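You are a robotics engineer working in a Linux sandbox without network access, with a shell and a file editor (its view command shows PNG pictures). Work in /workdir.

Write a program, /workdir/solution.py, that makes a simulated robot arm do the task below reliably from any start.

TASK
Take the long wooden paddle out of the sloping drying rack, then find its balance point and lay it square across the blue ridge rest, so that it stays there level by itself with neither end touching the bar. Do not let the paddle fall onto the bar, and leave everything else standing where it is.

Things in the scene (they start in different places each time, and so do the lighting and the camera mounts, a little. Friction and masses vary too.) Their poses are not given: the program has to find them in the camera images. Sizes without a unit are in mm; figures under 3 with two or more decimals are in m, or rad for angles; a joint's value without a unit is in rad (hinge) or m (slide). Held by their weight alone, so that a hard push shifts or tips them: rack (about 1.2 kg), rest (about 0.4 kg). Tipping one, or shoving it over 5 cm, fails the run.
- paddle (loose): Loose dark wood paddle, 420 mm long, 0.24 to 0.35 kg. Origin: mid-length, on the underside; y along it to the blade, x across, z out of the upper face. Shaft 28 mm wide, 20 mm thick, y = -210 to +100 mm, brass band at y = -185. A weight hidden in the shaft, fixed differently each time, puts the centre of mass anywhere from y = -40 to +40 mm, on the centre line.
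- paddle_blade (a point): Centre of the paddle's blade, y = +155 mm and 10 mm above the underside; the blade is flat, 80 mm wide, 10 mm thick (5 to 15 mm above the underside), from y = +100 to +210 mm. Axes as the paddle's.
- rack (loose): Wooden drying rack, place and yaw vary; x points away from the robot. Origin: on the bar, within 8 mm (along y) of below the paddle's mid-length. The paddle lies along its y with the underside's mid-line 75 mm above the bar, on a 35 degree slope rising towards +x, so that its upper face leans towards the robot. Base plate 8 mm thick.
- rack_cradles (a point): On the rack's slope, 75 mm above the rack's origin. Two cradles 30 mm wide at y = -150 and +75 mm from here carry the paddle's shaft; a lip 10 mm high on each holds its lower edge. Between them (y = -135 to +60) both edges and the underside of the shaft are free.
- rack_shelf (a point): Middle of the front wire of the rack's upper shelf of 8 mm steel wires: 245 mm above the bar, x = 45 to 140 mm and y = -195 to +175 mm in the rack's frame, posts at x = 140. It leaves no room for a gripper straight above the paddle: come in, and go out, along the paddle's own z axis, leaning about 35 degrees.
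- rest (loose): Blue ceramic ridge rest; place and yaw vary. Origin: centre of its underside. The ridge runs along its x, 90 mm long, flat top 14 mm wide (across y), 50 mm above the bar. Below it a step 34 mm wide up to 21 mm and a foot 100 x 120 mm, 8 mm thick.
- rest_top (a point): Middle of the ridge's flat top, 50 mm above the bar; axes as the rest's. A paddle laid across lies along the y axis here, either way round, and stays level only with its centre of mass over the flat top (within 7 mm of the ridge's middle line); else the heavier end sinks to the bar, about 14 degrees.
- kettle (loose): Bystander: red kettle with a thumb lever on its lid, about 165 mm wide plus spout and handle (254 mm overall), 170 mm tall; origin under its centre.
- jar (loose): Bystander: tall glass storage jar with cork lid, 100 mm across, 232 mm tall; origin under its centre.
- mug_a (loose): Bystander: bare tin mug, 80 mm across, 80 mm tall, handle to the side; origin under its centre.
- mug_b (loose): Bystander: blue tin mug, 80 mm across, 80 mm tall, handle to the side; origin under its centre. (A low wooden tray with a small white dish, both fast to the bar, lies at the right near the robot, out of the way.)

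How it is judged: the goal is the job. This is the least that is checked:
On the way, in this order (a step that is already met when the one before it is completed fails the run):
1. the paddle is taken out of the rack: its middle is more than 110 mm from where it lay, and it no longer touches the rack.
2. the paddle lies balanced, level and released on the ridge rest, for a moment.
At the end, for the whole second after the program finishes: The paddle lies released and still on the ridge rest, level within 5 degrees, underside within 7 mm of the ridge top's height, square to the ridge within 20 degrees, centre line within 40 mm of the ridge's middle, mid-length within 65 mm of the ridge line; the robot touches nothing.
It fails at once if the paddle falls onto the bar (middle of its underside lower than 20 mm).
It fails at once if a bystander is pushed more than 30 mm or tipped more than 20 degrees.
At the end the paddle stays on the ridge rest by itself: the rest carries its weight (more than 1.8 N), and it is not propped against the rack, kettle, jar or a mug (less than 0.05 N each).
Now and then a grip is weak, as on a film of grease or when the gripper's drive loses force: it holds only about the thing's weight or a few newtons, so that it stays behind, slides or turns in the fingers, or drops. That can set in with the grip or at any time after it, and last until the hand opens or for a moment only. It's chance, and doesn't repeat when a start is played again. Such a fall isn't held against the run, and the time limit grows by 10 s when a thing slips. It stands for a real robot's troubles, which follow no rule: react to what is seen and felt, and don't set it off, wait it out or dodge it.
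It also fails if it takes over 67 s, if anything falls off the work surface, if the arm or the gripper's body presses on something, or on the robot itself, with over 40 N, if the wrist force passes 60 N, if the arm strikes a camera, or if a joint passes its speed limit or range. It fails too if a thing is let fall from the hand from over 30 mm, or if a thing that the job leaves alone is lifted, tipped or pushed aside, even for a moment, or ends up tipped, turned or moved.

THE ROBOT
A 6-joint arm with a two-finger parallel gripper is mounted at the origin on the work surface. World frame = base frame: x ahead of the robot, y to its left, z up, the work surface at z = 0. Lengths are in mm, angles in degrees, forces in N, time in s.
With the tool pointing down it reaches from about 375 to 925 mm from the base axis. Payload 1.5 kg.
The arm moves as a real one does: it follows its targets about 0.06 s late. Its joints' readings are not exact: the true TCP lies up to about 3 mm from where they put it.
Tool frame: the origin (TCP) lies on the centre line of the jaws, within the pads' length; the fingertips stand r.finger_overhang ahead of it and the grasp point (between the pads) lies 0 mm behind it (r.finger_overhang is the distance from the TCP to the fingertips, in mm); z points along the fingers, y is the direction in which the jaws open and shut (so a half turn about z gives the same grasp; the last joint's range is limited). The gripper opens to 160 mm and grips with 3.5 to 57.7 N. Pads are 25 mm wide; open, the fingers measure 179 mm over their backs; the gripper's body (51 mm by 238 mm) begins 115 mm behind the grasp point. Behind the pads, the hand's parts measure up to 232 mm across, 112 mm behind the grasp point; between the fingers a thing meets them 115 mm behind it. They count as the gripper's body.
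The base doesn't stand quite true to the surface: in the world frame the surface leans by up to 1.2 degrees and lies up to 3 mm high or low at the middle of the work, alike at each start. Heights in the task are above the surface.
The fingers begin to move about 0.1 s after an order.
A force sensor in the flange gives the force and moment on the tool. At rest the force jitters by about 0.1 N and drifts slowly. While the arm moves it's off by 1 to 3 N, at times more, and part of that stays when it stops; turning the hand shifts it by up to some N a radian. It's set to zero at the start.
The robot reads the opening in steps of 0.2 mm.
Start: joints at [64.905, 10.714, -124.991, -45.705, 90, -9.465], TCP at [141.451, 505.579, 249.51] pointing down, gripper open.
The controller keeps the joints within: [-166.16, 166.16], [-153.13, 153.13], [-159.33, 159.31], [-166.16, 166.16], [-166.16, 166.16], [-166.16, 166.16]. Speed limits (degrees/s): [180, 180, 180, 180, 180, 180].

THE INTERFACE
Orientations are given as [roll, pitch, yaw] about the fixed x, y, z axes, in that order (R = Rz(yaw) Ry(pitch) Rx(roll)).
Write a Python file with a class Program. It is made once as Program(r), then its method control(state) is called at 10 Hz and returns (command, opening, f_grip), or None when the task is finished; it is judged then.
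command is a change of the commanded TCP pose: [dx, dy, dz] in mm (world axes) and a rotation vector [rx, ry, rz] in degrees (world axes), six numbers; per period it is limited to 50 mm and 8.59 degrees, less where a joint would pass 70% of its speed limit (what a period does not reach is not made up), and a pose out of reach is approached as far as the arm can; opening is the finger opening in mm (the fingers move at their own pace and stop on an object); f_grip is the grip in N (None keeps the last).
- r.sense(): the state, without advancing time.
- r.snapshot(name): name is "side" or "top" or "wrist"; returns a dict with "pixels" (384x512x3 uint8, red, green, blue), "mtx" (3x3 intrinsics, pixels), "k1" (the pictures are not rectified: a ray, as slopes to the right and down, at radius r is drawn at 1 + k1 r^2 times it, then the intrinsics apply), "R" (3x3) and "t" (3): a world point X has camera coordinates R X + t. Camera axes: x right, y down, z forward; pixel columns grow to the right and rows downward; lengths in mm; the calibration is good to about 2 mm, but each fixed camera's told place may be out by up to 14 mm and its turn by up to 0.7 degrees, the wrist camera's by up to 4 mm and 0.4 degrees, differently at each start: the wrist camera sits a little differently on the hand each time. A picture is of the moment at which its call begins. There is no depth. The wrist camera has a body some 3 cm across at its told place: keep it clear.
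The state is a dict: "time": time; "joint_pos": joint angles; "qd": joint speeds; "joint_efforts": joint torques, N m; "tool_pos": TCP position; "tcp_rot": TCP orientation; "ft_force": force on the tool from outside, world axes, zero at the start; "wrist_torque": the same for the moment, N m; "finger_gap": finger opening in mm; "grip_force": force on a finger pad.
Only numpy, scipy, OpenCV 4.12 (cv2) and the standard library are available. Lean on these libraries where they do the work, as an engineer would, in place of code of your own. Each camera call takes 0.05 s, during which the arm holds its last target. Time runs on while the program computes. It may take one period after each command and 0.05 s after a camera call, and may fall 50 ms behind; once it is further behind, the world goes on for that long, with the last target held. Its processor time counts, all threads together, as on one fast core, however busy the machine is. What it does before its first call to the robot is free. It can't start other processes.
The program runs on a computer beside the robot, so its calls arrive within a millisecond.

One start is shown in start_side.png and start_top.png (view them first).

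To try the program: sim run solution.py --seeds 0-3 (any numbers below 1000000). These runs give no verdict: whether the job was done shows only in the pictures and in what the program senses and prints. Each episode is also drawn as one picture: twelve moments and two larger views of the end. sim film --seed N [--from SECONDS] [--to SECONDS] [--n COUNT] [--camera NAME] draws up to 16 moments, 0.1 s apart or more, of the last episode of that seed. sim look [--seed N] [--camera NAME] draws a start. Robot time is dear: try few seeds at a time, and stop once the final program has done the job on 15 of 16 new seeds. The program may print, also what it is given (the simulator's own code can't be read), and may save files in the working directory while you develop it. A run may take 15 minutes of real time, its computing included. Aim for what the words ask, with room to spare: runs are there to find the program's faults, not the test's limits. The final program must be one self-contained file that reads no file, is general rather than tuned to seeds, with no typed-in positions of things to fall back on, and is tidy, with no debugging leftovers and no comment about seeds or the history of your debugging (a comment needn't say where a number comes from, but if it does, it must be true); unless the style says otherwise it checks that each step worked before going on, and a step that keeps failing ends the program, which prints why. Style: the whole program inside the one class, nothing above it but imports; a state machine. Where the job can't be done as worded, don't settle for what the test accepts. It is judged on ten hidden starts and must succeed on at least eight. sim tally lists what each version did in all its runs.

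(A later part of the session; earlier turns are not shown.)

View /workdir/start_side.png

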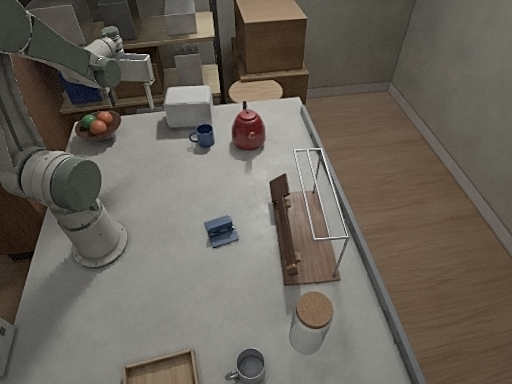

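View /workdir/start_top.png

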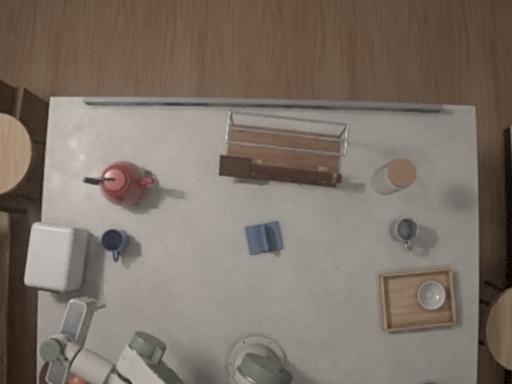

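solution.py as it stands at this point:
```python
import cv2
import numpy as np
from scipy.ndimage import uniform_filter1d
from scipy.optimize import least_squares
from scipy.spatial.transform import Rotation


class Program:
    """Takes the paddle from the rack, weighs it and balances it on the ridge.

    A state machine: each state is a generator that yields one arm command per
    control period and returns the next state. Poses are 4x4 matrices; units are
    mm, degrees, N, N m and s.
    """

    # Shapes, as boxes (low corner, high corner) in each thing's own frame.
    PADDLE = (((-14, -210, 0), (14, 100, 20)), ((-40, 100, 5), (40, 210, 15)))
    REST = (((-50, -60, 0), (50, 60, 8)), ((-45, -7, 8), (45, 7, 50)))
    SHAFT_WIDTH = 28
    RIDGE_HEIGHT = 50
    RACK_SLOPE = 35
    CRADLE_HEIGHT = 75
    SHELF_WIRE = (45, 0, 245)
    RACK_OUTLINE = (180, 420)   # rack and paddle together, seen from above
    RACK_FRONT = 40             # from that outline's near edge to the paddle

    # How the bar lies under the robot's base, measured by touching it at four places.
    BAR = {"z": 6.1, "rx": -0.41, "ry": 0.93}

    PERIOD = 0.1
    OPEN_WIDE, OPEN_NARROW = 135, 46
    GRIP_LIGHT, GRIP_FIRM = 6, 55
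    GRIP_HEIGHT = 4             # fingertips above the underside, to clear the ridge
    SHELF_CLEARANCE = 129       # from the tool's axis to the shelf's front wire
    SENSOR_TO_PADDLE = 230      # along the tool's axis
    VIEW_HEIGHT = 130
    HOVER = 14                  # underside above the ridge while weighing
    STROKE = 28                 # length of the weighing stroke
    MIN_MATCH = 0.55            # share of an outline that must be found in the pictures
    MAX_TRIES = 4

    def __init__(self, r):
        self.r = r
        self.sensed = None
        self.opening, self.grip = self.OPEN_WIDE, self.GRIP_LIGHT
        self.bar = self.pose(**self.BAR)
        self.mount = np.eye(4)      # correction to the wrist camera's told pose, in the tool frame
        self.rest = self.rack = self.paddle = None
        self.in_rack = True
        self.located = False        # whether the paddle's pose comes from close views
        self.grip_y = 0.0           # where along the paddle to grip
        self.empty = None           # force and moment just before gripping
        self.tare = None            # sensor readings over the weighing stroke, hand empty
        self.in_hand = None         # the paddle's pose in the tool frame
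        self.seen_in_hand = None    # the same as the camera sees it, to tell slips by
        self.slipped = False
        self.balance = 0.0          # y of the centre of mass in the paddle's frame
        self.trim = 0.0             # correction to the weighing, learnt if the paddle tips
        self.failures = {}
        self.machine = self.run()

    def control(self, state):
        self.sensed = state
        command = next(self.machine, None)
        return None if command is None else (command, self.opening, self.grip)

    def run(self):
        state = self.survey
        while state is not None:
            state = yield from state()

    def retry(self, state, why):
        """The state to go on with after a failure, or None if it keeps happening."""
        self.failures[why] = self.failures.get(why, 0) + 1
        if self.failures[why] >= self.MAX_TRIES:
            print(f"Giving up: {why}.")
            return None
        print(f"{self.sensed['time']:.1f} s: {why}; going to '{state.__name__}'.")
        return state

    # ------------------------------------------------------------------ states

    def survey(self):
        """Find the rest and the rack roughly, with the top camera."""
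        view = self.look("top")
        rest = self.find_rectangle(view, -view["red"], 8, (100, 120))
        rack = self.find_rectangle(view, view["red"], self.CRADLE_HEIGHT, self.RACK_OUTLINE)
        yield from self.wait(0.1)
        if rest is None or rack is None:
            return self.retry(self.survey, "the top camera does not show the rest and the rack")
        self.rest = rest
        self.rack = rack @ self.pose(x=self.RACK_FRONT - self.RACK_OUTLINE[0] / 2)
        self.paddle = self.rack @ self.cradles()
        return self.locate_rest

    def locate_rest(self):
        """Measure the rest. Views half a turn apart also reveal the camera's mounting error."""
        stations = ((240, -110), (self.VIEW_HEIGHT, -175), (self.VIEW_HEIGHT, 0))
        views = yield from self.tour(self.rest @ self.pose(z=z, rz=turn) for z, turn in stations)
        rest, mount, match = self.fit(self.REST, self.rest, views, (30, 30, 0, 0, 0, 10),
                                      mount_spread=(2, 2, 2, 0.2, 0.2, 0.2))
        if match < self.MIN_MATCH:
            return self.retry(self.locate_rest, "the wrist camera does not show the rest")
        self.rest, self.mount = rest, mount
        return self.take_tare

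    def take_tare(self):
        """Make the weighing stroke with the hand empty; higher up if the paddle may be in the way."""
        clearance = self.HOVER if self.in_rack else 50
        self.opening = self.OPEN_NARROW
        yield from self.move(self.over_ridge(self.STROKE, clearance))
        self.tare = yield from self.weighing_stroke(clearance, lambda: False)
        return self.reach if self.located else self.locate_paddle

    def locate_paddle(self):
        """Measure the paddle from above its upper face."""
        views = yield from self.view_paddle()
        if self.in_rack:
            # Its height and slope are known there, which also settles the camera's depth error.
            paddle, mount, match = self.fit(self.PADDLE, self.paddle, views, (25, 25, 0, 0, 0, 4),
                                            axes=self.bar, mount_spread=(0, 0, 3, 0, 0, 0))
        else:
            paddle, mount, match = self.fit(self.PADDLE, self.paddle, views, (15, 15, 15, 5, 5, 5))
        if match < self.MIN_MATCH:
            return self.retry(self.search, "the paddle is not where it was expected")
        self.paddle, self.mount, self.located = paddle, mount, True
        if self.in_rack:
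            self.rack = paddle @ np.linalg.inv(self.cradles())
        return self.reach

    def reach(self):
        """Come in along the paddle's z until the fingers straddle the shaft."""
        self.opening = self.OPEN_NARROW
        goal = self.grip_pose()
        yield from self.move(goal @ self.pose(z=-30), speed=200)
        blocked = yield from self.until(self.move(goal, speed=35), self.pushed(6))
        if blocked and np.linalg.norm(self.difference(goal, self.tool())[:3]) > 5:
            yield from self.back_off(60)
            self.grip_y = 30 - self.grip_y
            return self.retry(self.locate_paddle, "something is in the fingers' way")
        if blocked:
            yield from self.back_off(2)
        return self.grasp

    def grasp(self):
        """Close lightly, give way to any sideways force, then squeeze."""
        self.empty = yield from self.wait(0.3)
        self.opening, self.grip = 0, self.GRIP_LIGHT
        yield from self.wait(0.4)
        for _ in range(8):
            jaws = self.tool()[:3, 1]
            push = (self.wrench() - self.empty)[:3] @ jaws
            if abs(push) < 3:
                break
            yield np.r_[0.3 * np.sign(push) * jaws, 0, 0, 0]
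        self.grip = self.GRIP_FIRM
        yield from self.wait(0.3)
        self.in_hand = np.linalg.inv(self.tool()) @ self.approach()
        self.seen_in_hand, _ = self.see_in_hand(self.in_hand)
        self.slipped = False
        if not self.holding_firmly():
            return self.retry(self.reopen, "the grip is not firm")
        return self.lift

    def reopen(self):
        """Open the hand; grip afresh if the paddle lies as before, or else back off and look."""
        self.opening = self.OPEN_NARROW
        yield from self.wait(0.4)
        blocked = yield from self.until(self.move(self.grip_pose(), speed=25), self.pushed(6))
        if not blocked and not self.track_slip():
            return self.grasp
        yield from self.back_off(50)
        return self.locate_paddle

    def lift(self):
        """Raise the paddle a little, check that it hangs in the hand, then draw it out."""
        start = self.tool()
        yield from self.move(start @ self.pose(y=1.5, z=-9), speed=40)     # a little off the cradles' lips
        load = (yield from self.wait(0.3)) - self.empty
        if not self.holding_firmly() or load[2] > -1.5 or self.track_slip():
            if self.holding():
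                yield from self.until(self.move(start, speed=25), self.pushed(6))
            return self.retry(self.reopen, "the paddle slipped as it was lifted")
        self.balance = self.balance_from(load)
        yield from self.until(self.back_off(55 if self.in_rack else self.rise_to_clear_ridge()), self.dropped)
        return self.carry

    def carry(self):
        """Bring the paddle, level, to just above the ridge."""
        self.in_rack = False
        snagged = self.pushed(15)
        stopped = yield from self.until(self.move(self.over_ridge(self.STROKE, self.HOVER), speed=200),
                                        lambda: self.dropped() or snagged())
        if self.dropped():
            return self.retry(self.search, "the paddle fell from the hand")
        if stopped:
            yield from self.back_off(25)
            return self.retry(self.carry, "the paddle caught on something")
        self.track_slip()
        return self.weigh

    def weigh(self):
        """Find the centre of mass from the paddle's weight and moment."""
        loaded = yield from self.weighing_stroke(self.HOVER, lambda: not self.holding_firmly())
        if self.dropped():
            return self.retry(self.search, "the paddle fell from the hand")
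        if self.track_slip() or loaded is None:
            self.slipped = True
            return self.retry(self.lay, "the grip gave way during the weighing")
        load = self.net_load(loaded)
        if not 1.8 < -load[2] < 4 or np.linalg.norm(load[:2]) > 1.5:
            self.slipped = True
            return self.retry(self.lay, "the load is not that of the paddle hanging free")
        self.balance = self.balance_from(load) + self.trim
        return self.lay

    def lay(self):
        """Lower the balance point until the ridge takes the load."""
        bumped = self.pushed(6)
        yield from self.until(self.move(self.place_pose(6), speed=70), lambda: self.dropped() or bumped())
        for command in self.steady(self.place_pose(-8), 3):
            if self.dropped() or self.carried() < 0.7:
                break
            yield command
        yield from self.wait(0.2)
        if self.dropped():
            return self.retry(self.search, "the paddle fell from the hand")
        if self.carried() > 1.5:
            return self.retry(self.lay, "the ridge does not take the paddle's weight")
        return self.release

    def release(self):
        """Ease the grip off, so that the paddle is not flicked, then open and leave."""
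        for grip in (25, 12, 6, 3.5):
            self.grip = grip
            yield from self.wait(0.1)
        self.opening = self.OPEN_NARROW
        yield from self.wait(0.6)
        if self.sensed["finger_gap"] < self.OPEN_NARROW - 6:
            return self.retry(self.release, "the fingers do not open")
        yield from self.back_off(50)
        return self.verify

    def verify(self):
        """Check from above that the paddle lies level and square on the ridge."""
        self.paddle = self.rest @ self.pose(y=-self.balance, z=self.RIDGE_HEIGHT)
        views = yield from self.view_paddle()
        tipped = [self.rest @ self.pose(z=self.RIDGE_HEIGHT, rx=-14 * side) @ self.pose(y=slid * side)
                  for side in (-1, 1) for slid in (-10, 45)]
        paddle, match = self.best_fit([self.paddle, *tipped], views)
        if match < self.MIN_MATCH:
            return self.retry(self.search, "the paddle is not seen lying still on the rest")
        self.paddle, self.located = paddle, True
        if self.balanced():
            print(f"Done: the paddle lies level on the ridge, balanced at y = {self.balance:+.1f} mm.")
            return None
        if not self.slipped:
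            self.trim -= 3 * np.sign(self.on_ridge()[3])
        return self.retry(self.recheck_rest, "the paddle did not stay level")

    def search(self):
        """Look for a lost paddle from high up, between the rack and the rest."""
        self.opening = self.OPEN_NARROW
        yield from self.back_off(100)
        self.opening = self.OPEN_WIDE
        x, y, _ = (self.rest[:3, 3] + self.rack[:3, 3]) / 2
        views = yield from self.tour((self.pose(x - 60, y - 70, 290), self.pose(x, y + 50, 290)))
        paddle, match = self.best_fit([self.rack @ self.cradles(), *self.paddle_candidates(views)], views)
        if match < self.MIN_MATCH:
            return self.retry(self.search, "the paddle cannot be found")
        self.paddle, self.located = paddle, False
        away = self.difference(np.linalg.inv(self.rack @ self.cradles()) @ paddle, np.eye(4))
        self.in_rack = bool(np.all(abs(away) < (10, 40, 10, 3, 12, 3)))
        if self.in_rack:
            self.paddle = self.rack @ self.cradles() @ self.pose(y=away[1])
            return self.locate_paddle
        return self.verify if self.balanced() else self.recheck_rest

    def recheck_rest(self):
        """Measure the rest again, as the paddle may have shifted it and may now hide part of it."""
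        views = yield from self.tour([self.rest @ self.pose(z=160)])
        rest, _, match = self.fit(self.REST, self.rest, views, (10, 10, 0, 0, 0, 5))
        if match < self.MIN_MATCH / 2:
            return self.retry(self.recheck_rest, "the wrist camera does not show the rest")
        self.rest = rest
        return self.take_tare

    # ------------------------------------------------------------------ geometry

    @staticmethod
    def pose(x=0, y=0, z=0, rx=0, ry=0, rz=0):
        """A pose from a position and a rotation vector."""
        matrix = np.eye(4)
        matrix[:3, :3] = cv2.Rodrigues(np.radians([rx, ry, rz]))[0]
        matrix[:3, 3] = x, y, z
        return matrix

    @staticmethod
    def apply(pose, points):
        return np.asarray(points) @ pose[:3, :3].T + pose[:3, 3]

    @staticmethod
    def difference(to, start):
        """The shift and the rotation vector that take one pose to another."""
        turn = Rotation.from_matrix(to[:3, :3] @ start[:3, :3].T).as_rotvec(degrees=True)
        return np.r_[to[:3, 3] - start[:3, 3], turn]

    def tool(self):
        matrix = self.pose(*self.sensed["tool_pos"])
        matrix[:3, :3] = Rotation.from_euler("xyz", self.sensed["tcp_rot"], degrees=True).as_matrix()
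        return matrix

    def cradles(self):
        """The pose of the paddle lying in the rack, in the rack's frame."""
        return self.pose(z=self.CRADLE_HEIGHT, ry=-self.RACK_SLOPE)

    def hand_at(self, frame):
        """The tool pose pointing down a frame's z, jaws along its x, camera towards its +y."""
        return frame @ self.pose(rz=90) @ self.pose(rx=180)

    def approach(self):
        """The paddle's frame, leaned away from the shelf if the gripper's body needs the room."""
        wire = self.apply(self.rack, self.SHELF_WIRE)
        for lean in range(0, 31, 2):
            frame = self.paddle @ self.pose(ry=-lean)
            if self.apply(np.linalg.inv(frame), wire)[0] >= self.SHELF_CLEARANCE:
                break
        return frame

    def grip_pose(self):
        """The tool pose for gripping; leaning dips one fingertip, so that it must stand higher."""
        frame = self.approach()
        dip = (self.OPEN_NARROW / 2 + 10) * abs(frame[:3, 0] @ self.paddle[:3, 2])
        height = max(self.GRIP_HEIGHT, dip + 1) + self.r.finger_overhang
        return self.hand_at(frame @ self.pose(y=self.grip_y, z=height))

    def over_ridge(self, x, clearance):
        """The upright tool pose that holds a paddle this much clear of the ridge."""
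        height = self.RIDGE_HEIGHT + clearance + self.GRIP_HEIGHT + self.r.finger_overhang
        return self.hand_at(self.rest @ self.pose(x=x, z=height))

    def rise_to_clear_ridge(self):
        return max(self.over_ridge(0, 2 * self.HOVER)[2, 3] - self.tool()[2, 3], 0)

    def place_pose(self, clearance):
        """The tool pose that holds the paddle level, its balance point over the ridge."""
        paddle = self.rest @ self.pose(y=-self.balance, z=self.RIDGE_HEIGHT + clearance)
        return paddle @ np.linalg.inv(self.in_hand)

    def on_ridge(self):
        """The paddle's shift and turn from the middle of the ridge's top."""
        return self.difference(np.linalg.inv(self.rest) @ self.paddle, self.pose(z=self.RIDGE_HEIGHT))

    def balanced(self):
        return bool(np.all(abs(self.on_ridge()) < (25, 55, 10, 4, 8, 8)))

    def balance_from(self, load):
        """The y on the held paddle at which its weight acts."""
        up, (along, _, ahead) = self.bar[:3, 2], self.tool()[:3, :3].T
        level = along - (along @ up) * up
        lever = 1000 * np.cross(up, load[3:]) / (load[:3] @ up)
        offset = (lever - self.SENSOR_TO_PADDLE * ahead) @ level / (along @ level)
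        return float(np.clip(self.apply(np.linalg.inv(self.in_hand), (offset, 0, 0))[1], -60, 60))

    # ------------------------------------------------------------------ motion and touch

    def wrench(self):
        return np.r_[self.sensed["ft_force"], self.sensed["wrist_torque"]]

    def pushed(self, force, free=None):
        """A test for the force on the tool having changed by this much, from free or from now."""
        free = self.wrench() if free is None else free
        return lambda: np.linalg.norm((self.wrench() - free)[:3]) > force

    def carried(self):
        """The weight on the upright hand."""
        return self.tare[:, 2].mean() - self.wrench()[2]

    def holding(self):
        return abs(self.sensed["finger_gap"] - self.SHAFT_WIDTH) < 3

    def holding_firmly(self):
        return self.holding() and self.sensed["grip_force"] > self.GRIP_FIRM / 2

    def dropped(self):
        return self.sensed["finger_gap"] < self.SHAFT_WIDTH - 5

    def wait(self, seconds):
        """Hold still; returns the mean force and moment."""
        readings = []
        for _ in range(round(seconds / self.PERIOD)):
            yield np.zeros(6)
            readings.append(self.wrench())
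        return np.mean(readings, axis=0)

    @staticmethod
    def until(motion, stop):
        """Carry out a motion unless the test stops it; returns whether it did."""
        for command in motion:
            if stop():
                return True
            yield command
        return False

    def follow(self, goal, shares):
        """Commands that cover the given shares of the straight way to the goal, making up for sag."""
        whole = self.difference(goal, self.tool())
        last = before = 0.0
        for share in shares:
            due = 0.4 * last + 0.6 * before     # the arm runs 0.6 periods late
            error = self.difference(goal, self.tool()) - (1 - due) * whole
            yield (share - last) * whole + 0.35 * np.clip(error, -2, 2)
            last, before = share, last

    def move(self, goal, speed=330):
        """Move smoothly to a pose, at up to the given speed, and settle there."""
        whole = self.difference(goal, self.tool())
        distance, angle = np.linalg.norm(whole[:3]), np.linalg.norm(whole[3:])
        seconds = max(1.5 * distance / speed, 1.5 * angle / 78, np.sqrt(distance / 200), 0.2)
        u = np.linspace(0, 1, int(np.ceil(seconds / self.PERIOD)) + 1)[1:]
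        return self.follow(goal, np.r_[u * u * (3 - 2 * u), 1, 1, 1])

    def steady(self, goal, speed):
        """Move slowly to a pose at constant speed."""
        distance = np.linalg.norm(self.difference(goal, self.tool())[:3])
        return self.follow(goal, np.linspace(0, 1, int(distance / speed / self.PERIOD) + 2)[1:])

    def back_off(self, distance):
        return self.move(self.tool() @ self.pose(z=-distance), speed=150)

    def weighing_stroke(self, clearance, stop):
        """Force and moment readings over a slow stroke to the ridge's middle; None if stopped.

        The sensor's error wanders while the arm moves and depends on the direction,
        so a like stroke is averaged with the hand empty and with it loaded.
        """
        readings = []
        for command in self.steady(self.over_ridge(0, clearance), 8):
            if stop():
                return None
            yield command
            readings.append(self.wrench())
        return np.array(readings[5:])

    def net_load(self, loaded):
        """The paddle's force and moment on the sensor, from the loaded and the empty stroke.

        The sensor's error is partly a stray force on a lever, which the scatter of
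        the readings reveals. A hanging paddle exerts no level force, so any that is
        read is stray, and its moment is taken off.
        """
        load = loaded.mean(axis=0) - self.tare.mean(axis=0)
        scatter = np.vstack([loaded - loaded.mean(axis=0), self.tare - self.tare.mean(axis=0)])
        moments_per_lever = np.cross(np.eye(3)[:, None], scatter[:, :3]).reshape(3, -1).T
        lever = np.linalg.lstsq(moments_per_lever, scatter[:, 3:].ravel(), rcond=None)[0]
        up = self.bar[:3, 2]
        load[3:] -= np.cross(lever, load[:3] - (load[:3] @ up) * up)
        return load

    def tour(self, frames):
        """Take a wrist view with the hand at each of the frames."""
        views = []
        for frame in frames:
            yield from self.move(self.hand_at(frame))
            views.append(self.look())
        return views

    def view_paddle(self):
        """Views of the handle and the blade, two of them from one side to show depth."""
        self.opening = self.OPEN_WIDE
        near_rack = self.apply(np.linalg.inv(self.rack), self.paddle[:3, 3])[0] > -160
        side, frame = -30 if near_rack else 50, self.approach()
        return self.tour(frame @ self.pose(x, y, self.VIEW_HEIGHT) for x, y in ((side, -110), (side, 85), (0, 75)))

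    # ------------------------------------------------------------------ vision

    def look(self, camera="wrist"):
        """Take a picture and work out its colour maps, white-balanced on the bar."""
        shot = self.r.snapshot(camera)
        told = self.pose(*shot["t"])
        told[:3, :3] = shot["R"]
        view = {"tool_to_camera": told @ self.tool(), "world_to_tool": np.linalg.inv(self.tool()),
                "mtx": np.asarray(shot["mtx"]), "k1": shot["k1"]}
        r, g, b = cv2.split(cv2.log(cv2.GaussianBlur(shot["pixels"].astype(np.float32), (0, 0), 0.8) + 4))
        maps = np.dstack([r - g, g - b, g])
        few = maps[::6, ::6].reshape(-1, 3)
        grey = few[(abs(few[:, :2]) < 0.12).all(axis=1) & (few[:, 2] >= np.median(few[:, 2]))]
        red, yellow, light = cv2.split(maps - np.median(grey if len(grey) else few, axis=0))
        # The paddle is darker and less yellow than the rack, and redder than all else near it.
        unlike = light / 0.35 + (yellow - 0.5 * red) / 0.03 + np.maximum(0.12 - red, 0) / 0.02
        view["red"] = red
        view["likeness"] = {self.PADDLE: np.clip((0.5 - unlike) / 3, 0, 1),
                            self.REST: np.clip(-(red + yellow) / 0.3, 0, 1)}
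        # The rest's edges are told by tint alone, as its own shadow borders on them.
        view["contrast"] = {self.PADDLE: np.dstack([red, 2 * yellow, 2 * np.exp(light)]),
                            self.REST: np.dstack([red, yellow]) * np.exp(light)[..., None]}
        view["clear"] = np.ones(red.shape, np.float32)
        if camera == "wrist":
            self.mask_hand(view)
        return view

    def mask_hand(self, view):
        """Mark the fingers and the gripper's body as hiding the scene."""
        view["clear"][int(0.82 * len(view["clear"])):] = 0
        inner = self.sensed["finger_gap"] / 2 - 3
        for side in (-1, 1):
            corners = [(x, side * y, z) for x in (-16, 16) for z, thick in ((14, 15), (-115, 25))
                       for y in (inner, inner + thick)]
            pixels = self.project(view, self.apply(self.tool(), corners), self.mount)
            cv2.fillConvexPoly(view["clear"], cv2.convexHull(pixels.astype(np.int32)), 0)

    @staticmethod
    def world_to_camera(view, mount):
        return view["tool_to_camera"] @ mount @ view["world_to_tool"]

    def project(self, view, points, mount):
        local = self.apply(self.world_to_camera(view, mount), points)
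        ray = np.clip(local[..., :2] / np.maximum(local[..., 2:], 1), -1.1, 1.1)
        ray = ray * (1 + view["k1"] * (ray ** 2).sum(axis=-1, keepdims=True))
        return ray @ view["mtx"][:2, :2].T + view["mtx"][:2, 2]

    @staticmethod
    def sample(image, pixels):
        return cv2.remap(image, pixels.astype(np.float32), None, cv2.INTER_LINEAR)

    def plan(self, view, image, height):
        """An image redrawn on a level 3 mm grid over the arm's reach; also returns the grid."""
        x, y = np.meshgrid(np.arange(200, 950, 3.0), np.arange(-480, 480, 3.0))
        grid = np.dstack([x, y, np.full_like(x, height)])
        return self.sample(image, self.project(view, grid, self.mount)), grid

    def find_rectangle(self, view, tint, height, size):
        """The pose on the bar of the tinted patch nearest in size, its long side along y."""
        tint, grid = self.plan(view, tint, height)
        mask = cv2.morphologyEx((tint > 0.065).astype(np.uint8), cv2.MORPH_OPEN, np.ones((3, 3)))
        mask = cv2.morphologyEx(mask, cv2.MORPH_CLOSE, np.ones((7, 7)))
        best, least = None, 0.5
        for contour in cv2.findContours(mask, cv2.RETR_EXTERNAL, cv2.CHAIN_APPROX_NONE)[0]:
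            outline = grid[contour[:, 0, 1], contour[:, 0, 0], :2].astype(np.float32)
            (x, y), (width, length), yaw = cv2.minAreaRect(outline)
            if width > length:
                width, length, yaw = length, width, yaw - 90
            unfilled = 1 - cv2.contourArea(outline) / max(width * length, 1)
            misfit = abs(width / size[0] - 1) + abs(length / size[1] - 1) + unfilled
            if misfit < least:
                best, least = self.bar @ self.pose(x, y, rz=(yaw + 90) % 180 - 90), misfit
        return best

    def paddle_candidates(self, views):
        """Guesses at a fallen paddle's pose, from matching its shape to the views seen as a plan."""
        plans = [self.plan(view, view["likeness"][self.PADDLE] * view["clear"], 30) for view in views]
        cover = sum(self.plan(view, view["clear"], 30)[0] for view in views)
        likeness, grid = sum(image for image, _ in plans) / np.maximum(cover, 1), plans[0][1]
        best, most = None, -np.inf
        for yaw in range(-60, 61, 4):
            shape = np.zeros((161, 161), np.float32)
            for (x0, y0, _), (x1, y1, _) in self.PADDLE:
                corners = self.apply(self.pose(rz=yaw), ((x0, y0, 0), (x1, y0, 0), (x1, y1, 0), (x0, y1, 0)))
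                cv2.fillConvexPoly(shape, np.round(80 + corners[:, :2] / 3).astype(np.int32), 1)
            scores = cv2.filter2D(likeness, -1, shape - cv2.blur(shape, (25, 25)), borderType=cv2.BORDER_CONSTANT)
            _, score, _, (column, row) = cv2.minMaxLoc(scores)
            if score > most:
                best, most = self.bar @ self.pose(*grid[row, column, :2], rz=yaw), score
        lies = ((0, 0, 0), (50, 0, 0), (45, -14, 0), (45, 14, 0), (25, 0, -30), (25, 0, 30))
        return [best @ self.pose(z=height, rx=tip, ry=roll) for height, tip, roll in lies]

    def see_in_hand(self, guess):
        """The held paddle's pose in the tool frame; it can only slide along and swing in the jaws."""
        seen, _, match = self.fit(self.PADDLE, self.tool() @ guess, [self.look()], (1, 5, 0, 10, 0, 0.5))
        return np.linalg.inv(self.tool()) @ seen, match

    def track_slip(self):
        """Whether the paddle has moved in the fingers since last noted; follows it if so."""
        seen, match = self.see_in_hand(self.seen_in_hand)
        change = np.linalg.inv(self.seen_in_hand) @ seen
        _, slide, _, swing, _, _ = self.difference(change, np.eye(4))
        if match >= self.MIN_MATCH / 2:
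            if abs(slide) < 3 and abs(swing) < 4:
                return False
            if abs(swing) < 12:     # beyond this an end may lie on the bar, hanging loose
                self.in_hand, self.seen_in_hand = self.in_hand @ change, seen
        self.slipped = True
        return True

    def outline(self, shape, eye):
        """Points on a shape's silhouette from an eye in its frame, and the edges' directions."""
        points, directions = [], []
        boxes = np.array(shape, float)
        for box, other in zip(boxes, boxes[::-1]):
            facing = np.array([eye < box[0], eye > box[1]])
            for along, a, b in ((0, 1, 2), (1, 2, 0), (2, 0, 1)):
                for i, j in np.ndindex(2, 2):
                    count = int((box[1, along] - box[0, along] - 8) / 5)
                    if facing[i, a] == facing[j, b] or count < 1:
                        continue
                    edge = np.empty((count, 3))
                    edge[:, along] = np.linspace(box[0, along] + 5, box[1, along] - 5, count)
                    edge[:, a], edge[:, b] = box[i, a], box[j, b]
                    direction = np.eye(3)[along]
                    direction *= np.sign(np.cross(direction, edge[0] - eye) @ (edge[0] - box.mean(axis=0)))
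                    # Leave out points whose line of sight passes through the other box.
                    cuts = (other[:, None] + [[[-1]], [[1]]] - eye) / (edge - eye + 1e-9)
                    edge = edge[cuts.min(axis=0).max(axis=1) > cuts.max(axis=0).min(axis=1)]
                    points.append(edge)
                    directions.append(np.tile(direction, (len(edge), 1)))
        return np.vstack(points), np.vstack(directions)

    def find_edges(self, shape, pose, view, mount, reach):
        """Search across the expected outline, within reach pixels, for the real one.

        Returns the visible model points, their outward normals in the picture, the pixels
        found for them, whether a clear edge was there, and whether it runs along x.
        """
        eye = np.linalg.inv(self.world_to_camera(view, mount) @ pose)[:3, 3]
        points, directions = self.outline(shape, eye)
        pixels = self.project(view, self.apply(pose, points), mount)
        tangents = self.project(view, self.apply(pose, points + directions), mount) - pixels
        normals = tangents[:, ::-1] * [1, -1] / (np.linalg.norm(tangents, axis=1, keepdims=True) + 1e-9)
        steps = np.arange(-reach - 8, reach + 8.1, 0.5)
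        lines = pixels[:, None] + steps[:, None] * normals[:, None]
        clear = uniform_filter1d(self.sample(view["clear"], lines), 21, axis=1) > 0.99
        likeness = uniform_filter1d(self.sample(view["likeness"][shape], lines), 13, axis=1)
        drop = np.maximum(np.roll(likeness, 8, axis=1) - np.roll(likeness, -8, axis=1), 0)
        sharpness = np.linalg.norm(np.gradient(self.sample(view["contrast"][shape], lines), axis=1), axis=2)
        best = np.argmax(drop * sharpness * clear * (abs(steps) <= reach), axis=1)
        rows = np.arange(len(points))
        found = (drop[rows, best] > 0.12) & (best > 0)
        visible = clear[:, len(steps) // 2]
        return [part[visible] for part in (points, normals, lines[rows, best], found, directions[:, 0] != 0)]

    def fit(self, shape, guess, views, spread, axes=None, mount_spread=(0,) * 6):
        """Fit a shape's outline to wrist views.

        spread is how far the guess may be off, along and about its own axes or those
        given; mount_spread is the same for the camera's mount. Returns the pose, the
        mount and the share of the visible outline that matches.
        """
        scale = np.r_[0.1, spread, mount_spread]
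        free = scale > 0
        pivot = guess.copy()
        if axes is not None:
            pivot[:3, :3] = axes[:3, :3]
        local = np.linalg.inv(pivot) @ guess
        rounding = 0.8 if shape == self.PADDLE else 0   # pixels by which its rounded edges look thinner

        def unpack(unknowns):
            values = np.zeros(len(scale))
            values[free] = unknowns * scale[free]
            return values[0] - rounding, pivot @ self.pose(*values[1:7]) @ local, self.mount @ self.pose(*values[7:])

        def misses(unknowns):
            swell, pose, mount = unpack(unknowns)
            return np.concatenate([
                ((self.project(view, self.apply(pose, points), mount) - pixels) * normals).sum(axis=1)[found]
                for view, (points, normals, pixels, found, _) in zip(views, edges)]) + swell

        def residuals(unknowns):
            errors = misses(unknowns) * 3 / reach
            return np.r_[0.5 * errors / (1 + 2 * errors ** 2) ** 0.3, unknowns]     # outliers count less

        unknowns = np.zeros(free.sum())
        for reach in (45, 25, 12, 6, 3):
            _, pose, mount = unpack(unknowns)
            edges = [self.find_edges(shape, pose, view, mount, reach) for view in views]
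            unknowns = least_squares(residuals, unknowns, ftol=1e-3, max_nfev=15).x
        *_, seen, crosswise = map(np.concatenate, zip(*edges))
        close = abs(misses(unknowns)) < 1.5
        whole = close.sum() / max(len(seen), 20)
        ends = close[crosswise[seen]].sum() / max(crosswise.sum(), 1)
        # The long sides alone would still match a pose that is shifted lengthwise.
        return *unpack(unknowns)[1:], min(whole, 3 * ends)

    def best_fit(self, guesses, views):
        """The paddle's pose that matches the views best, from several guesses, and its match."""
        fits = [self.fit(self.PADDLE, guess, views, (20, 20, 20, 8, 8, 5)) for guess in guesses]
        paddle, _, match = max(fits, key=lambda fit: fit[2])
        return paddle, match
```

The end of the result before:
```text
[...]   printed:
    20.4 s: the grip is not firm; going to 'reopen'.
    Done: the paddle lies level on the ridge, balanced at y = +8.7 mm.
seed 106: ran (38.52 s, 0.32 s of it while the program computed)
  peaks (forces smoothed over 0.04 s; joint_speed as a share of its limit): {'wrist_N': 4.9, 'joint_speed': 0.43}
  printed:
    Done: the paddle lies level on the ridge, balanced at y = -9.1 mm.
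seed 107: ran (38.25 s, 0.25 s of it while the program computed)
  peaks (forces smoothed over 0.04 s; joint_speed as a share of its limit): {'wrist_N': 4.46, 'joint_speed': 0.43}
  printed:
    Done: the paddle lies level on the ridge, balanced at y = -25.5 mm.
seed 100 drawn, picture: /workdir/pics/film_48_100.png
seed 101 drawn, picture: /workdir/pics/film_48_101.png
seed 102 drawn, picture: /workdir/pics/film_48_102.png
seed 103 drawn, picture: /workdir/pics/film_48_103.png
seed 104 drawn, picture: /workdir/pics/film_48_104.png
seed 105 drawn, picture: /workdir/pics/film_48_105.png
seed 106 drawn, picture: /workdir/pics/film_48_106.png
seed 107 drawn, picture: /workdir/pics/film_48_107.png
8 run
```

```bash
cd /workdir; python3 - <<'E'
s=open('solution.py').read()
a='''        """Lower the balance point until the ridge takes the load."""
        bumped = self.pushed(6)
        yield from self.until(self.move(self.place_pose(6), speed=70), lambda: self.dropped() or bumped())
'''
assert a in s
s=s.replace(a,'''        """Bring the balance point over the ridge, then lower it until the ridge takes the load."""
        bumped = self.pushed(6)
        for clearance, speed in ((self.HOVER, 70), (6, 20)):
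            yield from self.until(self.move(self.place_pose(clearance), speed), lambda: self.dropped() or bumped())
''')
open('solution.py','w').write(s)
E
sim run solution.py --seeds 200-207 | grep -v drawn; sim run solution.py --seeds 208-215 | grep -v drawn
```

```text
seed 200: ran (39.27 s, 0.27 s of it while the program computed)
  peaks (forces smoothed over 0.04 s; joint_speed as a share of its limit): {'wrist_N': 4.87, 'joint_speed': 0.46}
  printed:
    Done: the paddle lies level on the ridge, balanced at y = -25.0 mm.
seed 201: ran (39.28 s, 0.28 s of it while the program computed)
  peaks (forces smoothed over 0.04 s; joint_speed as a share of its limit): {'wrist_N': 4.68, 'joint_speed': 0.43}
  printed:
    Done: the paddle lies level on the ridge, balanced at y = +25.0 mm.
seed 202: ran (39.18 s, 0.28 s of it while the program computed)
  peaks (forces smoothed over 0.04 s; joint_speed as a share of its limit): {'wrist_N': 4.41, 'joint_speed': 0.43}
  printed:
    Done: the paddle lies level on the ridge, balanced at y = -20.6 mm.
seed 203: ran (38.78 s, 0.28 s of it while the program computed)
  peaks (forces smoothed over 0.04 s; joint_speed as a share of its limit): {'wrist_N': 4.51, 'joint_speed': 0.46}
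  printed:
    Done: the paddle lies level on the ridge, balanced at y = +15.7 mm.
seed 204: ran (39.29 s, 0.29 s of it while the program computed)
  peaks (forces smoothed over 0.04 s; joint_speed as a share of its limit): {'wrist_N': 4.91, 'joint_speed': 0.47}
  printed:
    Done: the paddle lies level on the ridge, balanced at y = +28.3 mm.
seed 205: ran (39.31 s, 0.31 s of it while the program computed)
  peaks (forces smoothed over 0.04 s; joint_speed as a share of its limit): {'wrist_N': 4.4, 'joint_speed': 0.43}
  printed:
    Done: the paddle lies level on the ridge, balanced at y = -8.1 mm.
seed 206: ran (38.82 s, 0.32 s of it while the program computed)
  peaks (forces smoothed over 0.04 s; joint_speed as a share of its limit): {'wrist_N': 4.87, 'joint_speed': 0.43}
  printed:
    Done: the paddle lies level on the ridge, balanced at y = +8.4 mm.
seed 207: ran (38.64 s, 0.24 s of it while the program computed)
  peaks (forces smoothed over 0.04 s; joint_speed as a share of its limit): {'wrist_N': 4.6, 'joint_speed': 0.44}
  printed:
    Done: the paddle lies level on the ridge, balanced at y = +11.9 mm.
8 run
seed 208: ran (39.08 s, 0.28 s of it while the program computed)
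  peaks (forces smoothed over 0.04 s; joint_speed as a share of its limit): {'wrist_N': 4.46, 'joint_speed': 0.43}
  printed:
    Done: the paddle lies level on the ridge, balanced at y = -16.9 mm.
seed 209: ran (38.79 s, 0.29 s of it while the program computed)
  peaks (forces smoothed over 0.04 s; joint_speed as a share of its limit): {'wrist_N': 4.78, 'joint_speed': 0.43}
  printed:
    Done: the paddle lies level on the ridge, balanced at y = -22.3 mm.
seed 210: ran (38.2 s, 0.3 s of it while the program computed)
  peaks (forces smoothed over 0.04 s; joint_speed as a share of its limit): {'wrist_N': 4.43, 'joint_speed': 0.43}
  printed:
    Done: the paddle lies level on the ridge, balanced at y = +21.7 mm.
seed 211: ran (39.17 s, 0.27 s of it while the program computed)
  peaks (forces smoothed over 0.04 s; joint_speed as a share of its limit): {'wrist_N': 4.94, 'joint_speed': 0.43}
  printed:
    Done: the paddle lies level on the ridge, balanced at y = -21.1 mm.
seed 212: ran (38.48 s, 0.28 s of it while the program computed)
  peaks (forces smoothed over 0.04 s; joint_speed as a share of its limit): {'wrist_N': 4.26, 'joint_speed': 0.43}
  printed:
    Done: the paddle lies level on the ridge, balanced at y = -18.2 mm.
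seed 213: ran (38.85 s, 0.25 s of it while the program computed)
  peaks (forces smoothed over 0.04 s; joint_speed as a share of its limit): {'wrist_N': 4.86, 'joint_speed': 0.43}
  printed:
    Done: the paddle lies level on the ridge, balanced at y = -13.5 mm.
seed 214: ran (38.77 s, 0.37 s of it while the program computed)
  peaks (forces smoothed over 0.04 s; joint_speed as a share of its limit): {'wrist_N': 4.74, 'joint_speed': 0.43}
  printed:
    Done: the paddle lies level on the ridge, balanced at y = -1.3 mm.
seed 215: ran (39.48 s, 0.28 s of it while the program computed)
  peaks (forces smoothed over 0.04 s; joint_speed as a share of its limit): {'wrist_N': 4.78, 'joint_speed': 0.43}
  printed:
    Done: the paddle lies level on the ridge, balanced at y = +22.9 mm.
8 run
```

```bash
cd /workdir; python3 - <<'E'
import cv2,glob,numpy as np
o=[]
for s in range(200,216):
    im=cv2.imread(glob.glob(f'pics/film_*_{s}.png')[0]); o.append(cv2.resize(im[675:],(640,240),interpolation=cv2.INTER_AREA))
o+=[0*o[0]]*2
cv2.imwrite('m.png',np.vstack([np.hstack(o[i:i+3]) for i in range(0,18,3)]))
E
sim tally | tail -30; sed -n 1,275p solution.py; awk 'length>120' solution.py
```

View /workdir/m.png

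```text
versions 1-27: 30 runs
version 28, dbg_8.py: 1 runs, on seeds 8; peak wrist force 18 N, highest fall 61 mm, largest shift of a thing to be left alone 0 mm
version 29, dbg_9.py: 1 runs, on seeds 9; peak wrist force 12 N, highest fall 4 mm, largest shift of a thing to be left alone 0 mm
version 30, dbg_10.py: 1 runs, on seeds 10; peak wrist force 5 N, highest fall 29 mm, largest shift of a thing to be left alone 0 mm
version 31, dbg_11.py: 1 runs, on seeds 11; peak wrist force 5 N, highest fall 0 mm, largest shift of a thing to be left alone 0 mm
version 32, dbg_12.py: 1 runs, on seeds 12; peak wrist force 4 N, highest fall 0 mm, largest shift of a thing to be left alone 0 mm
version 33, dbg_13.py: 1 runs, on seeds 13; peak wrist force 10 N, highest fall 0 mm, largest shift of a thing to be left alone 0 mm
version 34, dbg_11.py: 1 runs, on seeds 11; peak wrist force 5 N, highest fall 0 mm, largest shift of a thing to be left alone 0 mm
version 35, dbg_14.py: 1 runs, on seeds 14; peak wrist force 5 N, highest fall 50 mm, largest shift of a thing to be left alone 0 mm
version 36, dbg_15.py: 1 runs, on seeds 15; peak wrist force 5 N, highest fall 20 mm, largest shift of a thing to be left alone 0 mm
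version 37, dbg_16.py: 1 runs, on seeds 16; peak wrist force 14 N, highest fall 1 mm, largest shift of a thing to be left alone 0 mm
version 38, solution.py: 8 runs, on seeds 100-107; peak wrist force 5 N, highest fall 0 mm, largest shift of a thing to be left alone 0 mm
version 39, solution.py as it stands: 16 runs, on seeds 200-215; peak wrist force 5 N, highest fall 0 mm, largest shift of a thing to be left alone 0 mm
import cv2
import numpy as np
from scipy.ndimage import uniform_filter1d
from scipy.optimize import least_squares
from scipy.spatial.transform import Rotation


class Program:
    """Takes the paddle from the rack, weighs it and balances it on the ridge.

    A state machine: each state is a generator that yields one arm command per
    control period and returns the next state. Poses are 4x4 matrices; units are
    mm, degrees, N, N m and s.
    """

    # Shapes, as boxes (low corner, high corner) in each thing's own frame.
    PADDLE = (((-14, -210, 0), (14, 100, 20)), ((-40, 100, 5), (40, 210, 15)))
    REST = (((-50, -60, 0), (50, 60, 8)), ((-45, -7, 8), (45, 7, 50)))
    SHAFT_WIDTH = 28
    RIDGE_HEIGHT = 50
    RACK_SLOPE = 35
    CRADLE_HEIGHT = 75
    SHELF_WIRE = (45, 0, 245)
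    RACK_OUTLINE = (180, 420)   # rack and paddle together, seen from above
    RACK_FRONT = 40             # from that outline's near edge to the paddle

    # How the bar lies under the robot's base, measured by touching it at four places.
    BAR = {"z": 6.1, "rx": -0.41, "ry": 0.93}

    PERIOD = 0.1
    OPEN_WIDE, OPEN_NARROW = 135, 46
    GRIP_LIGHT, GRIP_FIRM = 6, 55
    GRIP_HEIGHT = 4             # fingertips above the underside, to clear the ridge
    SHELF_CLEARANCE = 129       # from the tool's axis to the shelf's front wire
    SENSOR_TO_PADDLE = 230      # along the tool's axis
    VIEW_HEIGHT = 130
    HOVER = 14                  # underside above the ridge while weighing
    STROKE = 28                 # length of the weighing stroke
    MIN_MATCH = 0.55            # share of an outline that must be found in the pictures
    MAX_TRIES = 4

    def __init__(self, r):
        self.r = r
        self.sensed = None
        self.opening, self.grip = self.OPEN_WIDE, self.GRIP_LIGHT
        self.bar = self.pose(**self.BAR)
        self.mount = np.eye(4)      # correction to the wrist camera's told pose, in the tool frame
        self.rest = self.rack = self.paddle = None
        self.in_rack = True
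        self.located = False        # whether the paddle's pose comes from close views
        self.grip_y = 0.0           # where along the paddle to grip
        self.empty = None           # force and moment just before gripping
        self.tare = None            # sensor readings over the weighing stroke, hand empty
        self.in_hand = None         # the paddle's pose in the tool frame
        self.seen_in_hand = None    # the same as the camera sees it, to tell slips by
        self.slipped = False
        self.balance = 0.0          # y of the centre of mass in the paddle's frame
        self.trim = 0.0             # correction to the weighing, learnt if the paddle tips
        self.failures = {}
        self.machine = self.run()

    def control(self, state):
        self.sensed = state
        command = next(self.machine, None)
        return None if command is None else (command, self.opening, self.grip)

    def run(self):
        state = self.survey
        while state is not None:
            state = yield from state()

    def retry(self, state, why):
        """The state to go on with after a failure, or None if it keeps happening."""
        self.failures[why] = self.failures.get(why, 0) + 1
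        if self.failures[why] >= self.MAX_TRIES:
            print(f"Giving up: {why}.")
            return None
        print(f"{self.sensed['time']:.1f} s: {why}; going to '{state.__name__}'.")
        return state

    # ------------------------------------------------------------------ states

    def survey(self):
        """Find the rest and the rack roughly, with the top camera."""
        view = self.look("top")
        rest = self.find_rectangle(view, -view["red"], 8, (100, 120))
        rack = self.find_rectangle(view, view["red"], self.CRADLE_HEIGHT, self.RACK_OUTLINE)
        yield from self.wait(0.1)
        if rest is None or rack is None:
            return self.retry(self.survey, "the top camera does not show the rest and the rack")
        self.rest = rest
        self.rack = rack @ self.pose(x=self.RACK_FRONT - self.RACK_OUTLINE[0] / 2)
        self.paddle = self.rack @ self.cradles()
        return self.locate_rest

    def locate_rest(self):
        """Measure the rest. Views half a turn apart also reveal the camera's mounting error."""
        stations = ((240, -110), (self.VIEW_HEIGHT, -175), (self.VIEW_HEIGHT, 0))
        views = yield from self.tour(self.rest @ self.pose(z=z, rz=turn) for z, turn in stations)
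        rest, mount, match = self.fit(self.REST, self.rest, views, (30, 30, 0, 0, 0, 10),
                                      mount_spread=(2, 2, 2, 0.2, 0.2, 0.2))
        if match < self.MIN_MATCH:
            return self.retry(self.locate_rest, "the wrist camera does not show the rest")
        self.rest, self.mount = rest, mount
        return self.take_tare

    def take_tare(self):
        """Make the weighing stroke with the hand empty; higher up if the paddle may be in the way."""
        clearance = self.HOVER if self.in_rack else 50
        self.opening = self.OPEN_NARROW
        yield from self.move(self.over_ridge(self.STROKE, clearance))
        self.tare = yield from self.weighing_stroke(clearance, lambda: False)
        return self.reach if self.located else self.locate_paddle

    def locate_paddle(self):
        """Measure the paddle from above its upper face."""
        views = yield from self.view_paddle()
        if self.in_rack:
            # Its height and slope are known there, which also settles the camera's depth error.
            paddle, mount, match = self.fit(self.PADDLE, self.paddle, views, (25, 25, 0, 0, 0, 4),
                                            axes=self.bar, mount_spread=(0, 0, 3, 0, 0, 0))
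        else:
            paddle, mount, match = self.fit(self.PADDLE, self.paddle, views, (15, 15, 15, 5, 5, 5))
        if match < self.MIN_MATCH:
            return self.retry(self.search, "the paddle is not where it was expected")
        self.paddle, self.mount, self.located = paddle, mount, True
        if self.in_rack:
            self.rack = paddle @ np.linalg.inv(self.cradles())
        return self.reach

    def reach(self):
        """Come in along the paddle's z until the fingers straddle the shaft."""
        self.opening = self.OPEN_NARROW
        goal = self.grip_pose()
        yield from self.move(goal @ self.pose(z=-30), speed=200)
        blocked = yield from self.until(self.move(goal, speed=35), self.pushed(6))
        if blocked and np.linalg.norm(self.difference(goal, self.tool())[:3]) > 5:
            yield from self.back_off(60)
            self.grip_y = 30 - self.grip_y
            return self.retry(self.locate_paddle, "something is in the fingers' way")
        if blocked:
            yield from self.back_off(2)
        return self.grasp

    def grasp(self):
        """Close lightly, give way to any sideways force, then squeeze."""
        self.empty = yield from self.wait(0.3)
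        self.opening, self.grip = 0, self.GRIP_LIGHT
        yield from self.wait(0.4)
        for _ in range(8):
            jaws = self.tool()[:3, 1]
            push = (self.wrench() - self.empty)[:3] @ jaws
            if abs(push) < 3:
                break
            yield np.r_[0.3 * np.sign(push) * jaws, 0, 0, 0]
        self.grip = self.GRIP_FIRM
        yield from self.wait(0.3)
        self.in_hand = np.linalg.inv(self.tool()) @ self.approach()
        self.seen_in_hand, _ = self.see_in_hand(self.in_hand)
        self.slipped = False
        if not self.holding_firmly():
            return self.retry(self.reopen, "the grip is not firm")
        return self.lift

    def reopen(self):
        """Open the hand; grip afresh if the paddle lies as before, or else back off and look."""
        self.opening = self.OPEN_NARROW
        yield from self.wait(0.4)
        blocked = yield from self.until(self.move(self.grip_pose(), speed=25), self.pushed(6))
        if not blocked and not self.track_slip():
            return self.grasp
        yield from self.back_off(50)
        return self.locate_paddle

    def lift(self):
        """Raise the paddle a little, check that it hangs in the hand, then draw it out."""
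        start = self.tool()
        yield from self.move(start @ self.pose(y=1.5, z=-9), speed=40)     # a little off the cradles' lips
        load = (yield from self.wait(0.3)) - self.empty
        if not self.holding_firmly() or load[2] > -1.5 or self.track_slip():
            if self.holding():
                yield from self.until(self.move(start, speed=25), self.pushed(6))
            return self.retry(self.reopen, "the paddle slipped as it was lifted")
        self.balance = self.balance_from(load)
        yield from self.until(self.back_off(55 if self.in_rack else self.rise_to_clear_ridge()), self.dropped)
        return self.carry

    def carry(self):
        """Bring the paddle, level, to just above the ridge."""
        self.in_rack = False
        snagged = self.pushed(15)
        stopped = yield from self.until(self.move(self.over_ridge(self.STROKE, self.HOVER), speed=200),
                                        lambda: self.dropped() or snagged())
        if self.dropped():
            return self.retry(self.search, "the paddle fell from the hand")
        if stopped:
            yield from self.back_off(25)
            return self.retry(self.carry, "the paddle caught on something")
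        self.track_slip()
        return self.weigh

    def weigh(self):
        """Find the centre of mass from the paddle's weight and moment."""
        loaded = yield from self.weighing_stroke(self.HOVER, lambda: not self.holding_firmly())
        if self.dropped():
            return self.retry(self.search, "the paddle fell from the hand")
        if self.track_slip() or loaded is None:
            self.slipped = True
            return self.retry(self.lay, "the grip gave way during the weighing")
        load = self.net_load(loaded)
        if not 1.8 < -load[2] < 4 or np.linalg.norm(load[:2]) > 1.5:
            self.slipped = True
            return self.retry(self.lay, "the load is not that of the paddle hanging free")
        self.balance = self.balance_from(load) + self.trim
        return self.lay

    def lay(self):
        """Bring the balance point over the ridge, then lower it until the ridge takes the load."""
        bumped = self.pushed(6)
        for clearance, speed in ((self.HOVER, 70), (6, 20)):
            yield from self.until(self.move(self.place_pose(clearance), speed), lambda: self.dropped() or bumped())
        for command in self.steady(self.place_pose(-8), 3):
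            if self.dropped() or self.carried() < 0.7:
                break
            yield command
        yield from self.wait(0.2)
        if self.dropped():
            return self.retry(self.search, "the paddle fell from the hand")
        if self.carried() > 1.5:
            return self.retry(self.lay, "the ridge does not take the paddle's weight")
        return self.release

    def release(self):
        """Ease the grip off, so that the paddle is not flicked, then open and leave."""
        for grip in (25, 12, 6, 3.5):
            self.grip = grip
            yield from self.wait(0.1)
        self.opening = self.OPEN_NARROW
        yield from self.wait(0.6)
        if self.sensed["finger_gap"] < self.OPEN_NARROW - 6:
            return self.retry(self.release, "the fingers do not open")
        yield from self.back_off(50)
        return self.verify

    def verify(self):
        """Check from above that the paddle lies level and square on the ridge."""
        self.paddle = self.rest @ self.pose(y=-self.balance, z=self.RIDGE_HEIGHT)
        views = yield from self.view_paddle()
        tipped = [self.rest @ self.pose(z=self.RIDGE_HEIGHT, rx=-14 * side) @ self.pose(y=slid * side)
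                  for side in (-1, 1) for slid in (-10, 45)]
        paddle, match = self.best_fit([self.paddle, *tipped], views)
        if match < self.MIN_MATCH:
            return self.retry(self.search, "the paddle is not seen lying still on the rest")
        self.paddle, self.located = paddle, True
        if self.balanced():
            print(f"Done: the paddle lies level on the ridge, balanced at y = {self.balance:+.1f} mm.")
            return None
        if not self.slipped:
            self.trim -= 3 * np.sign(self.on_ridge()[3])
        return self.retry(self.recheck_rest, "the paddle did not stay level")

    def search(self):
        """Look for a lost paddle from high up, between the rack and the rest."""
        self.opening = self.OPEN_NARROW
        yield from self.back_off(100)
        self.opening = self.OPEN_WIDE
        x, y, _ = (self.rest[:3, 3] + self.rack[:3, 3]) / 2
        views = yield from self.tour((self.pose(x - 60, y - 70, 290), self.pose(x, y + 50, 290)))
        paddle, match = self.best_fit([self.rack @ self.cradles(), *self.paddle_candidates(views)], views)
        if match < self.MIN_MATCH:
            return self.retry(self.search, "the paddle cannot be found")
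        self.paddle, self.located = paddle, False
        away = self.difference(np.linalg.inv(self.rack @ self.cradles()) @ paddle, np.eye(4))
        self.in_rack = bool(np.all(abs(away) < (10, 40, 10, 3, 12, 3)))
        if self.in_rack:
```

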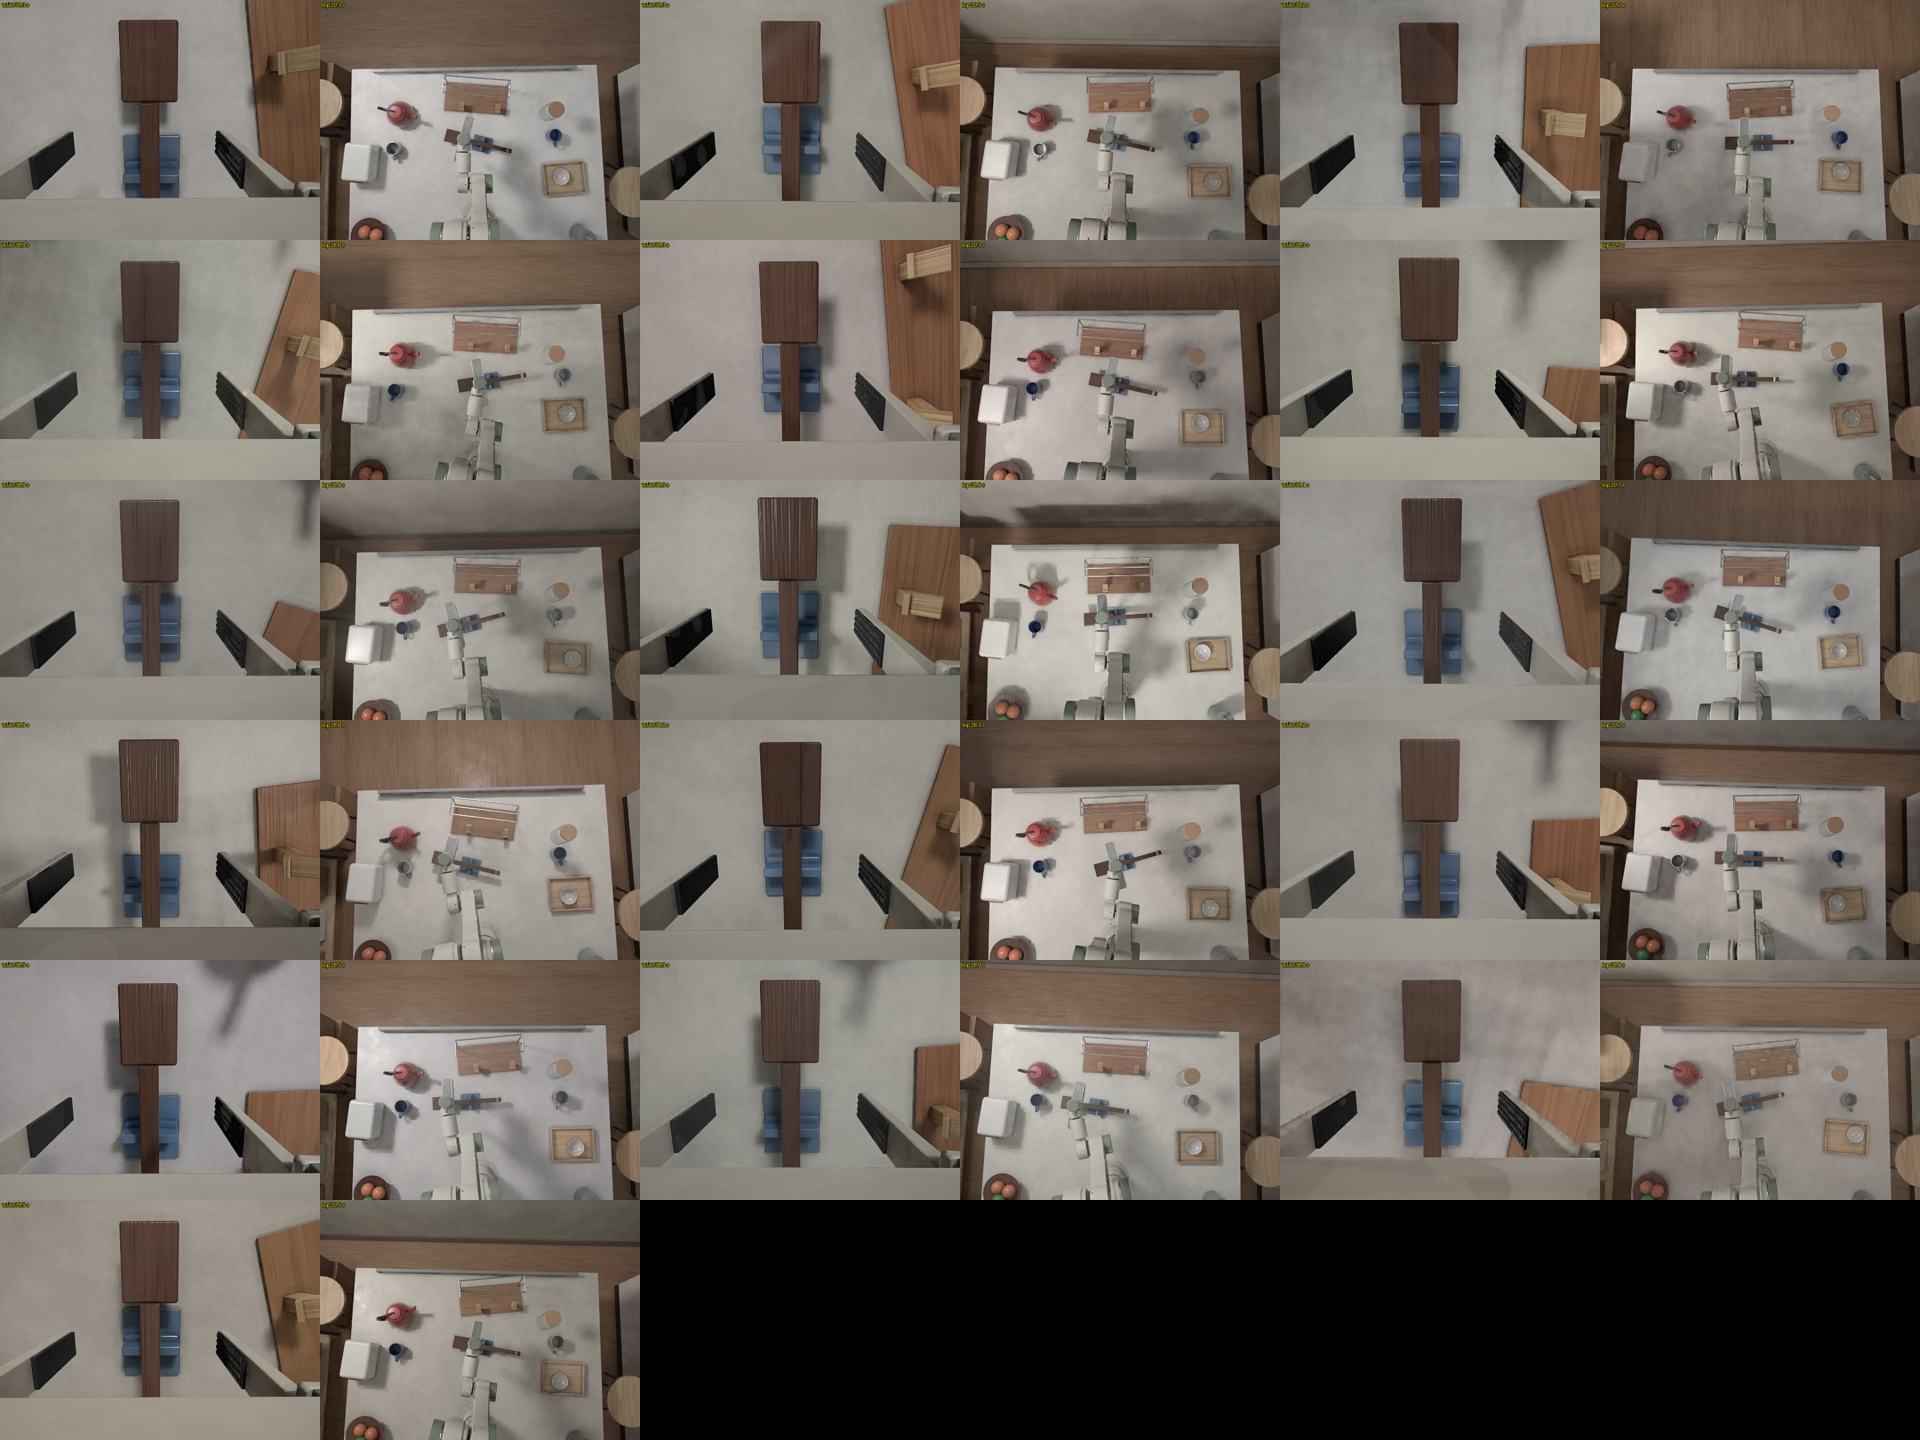

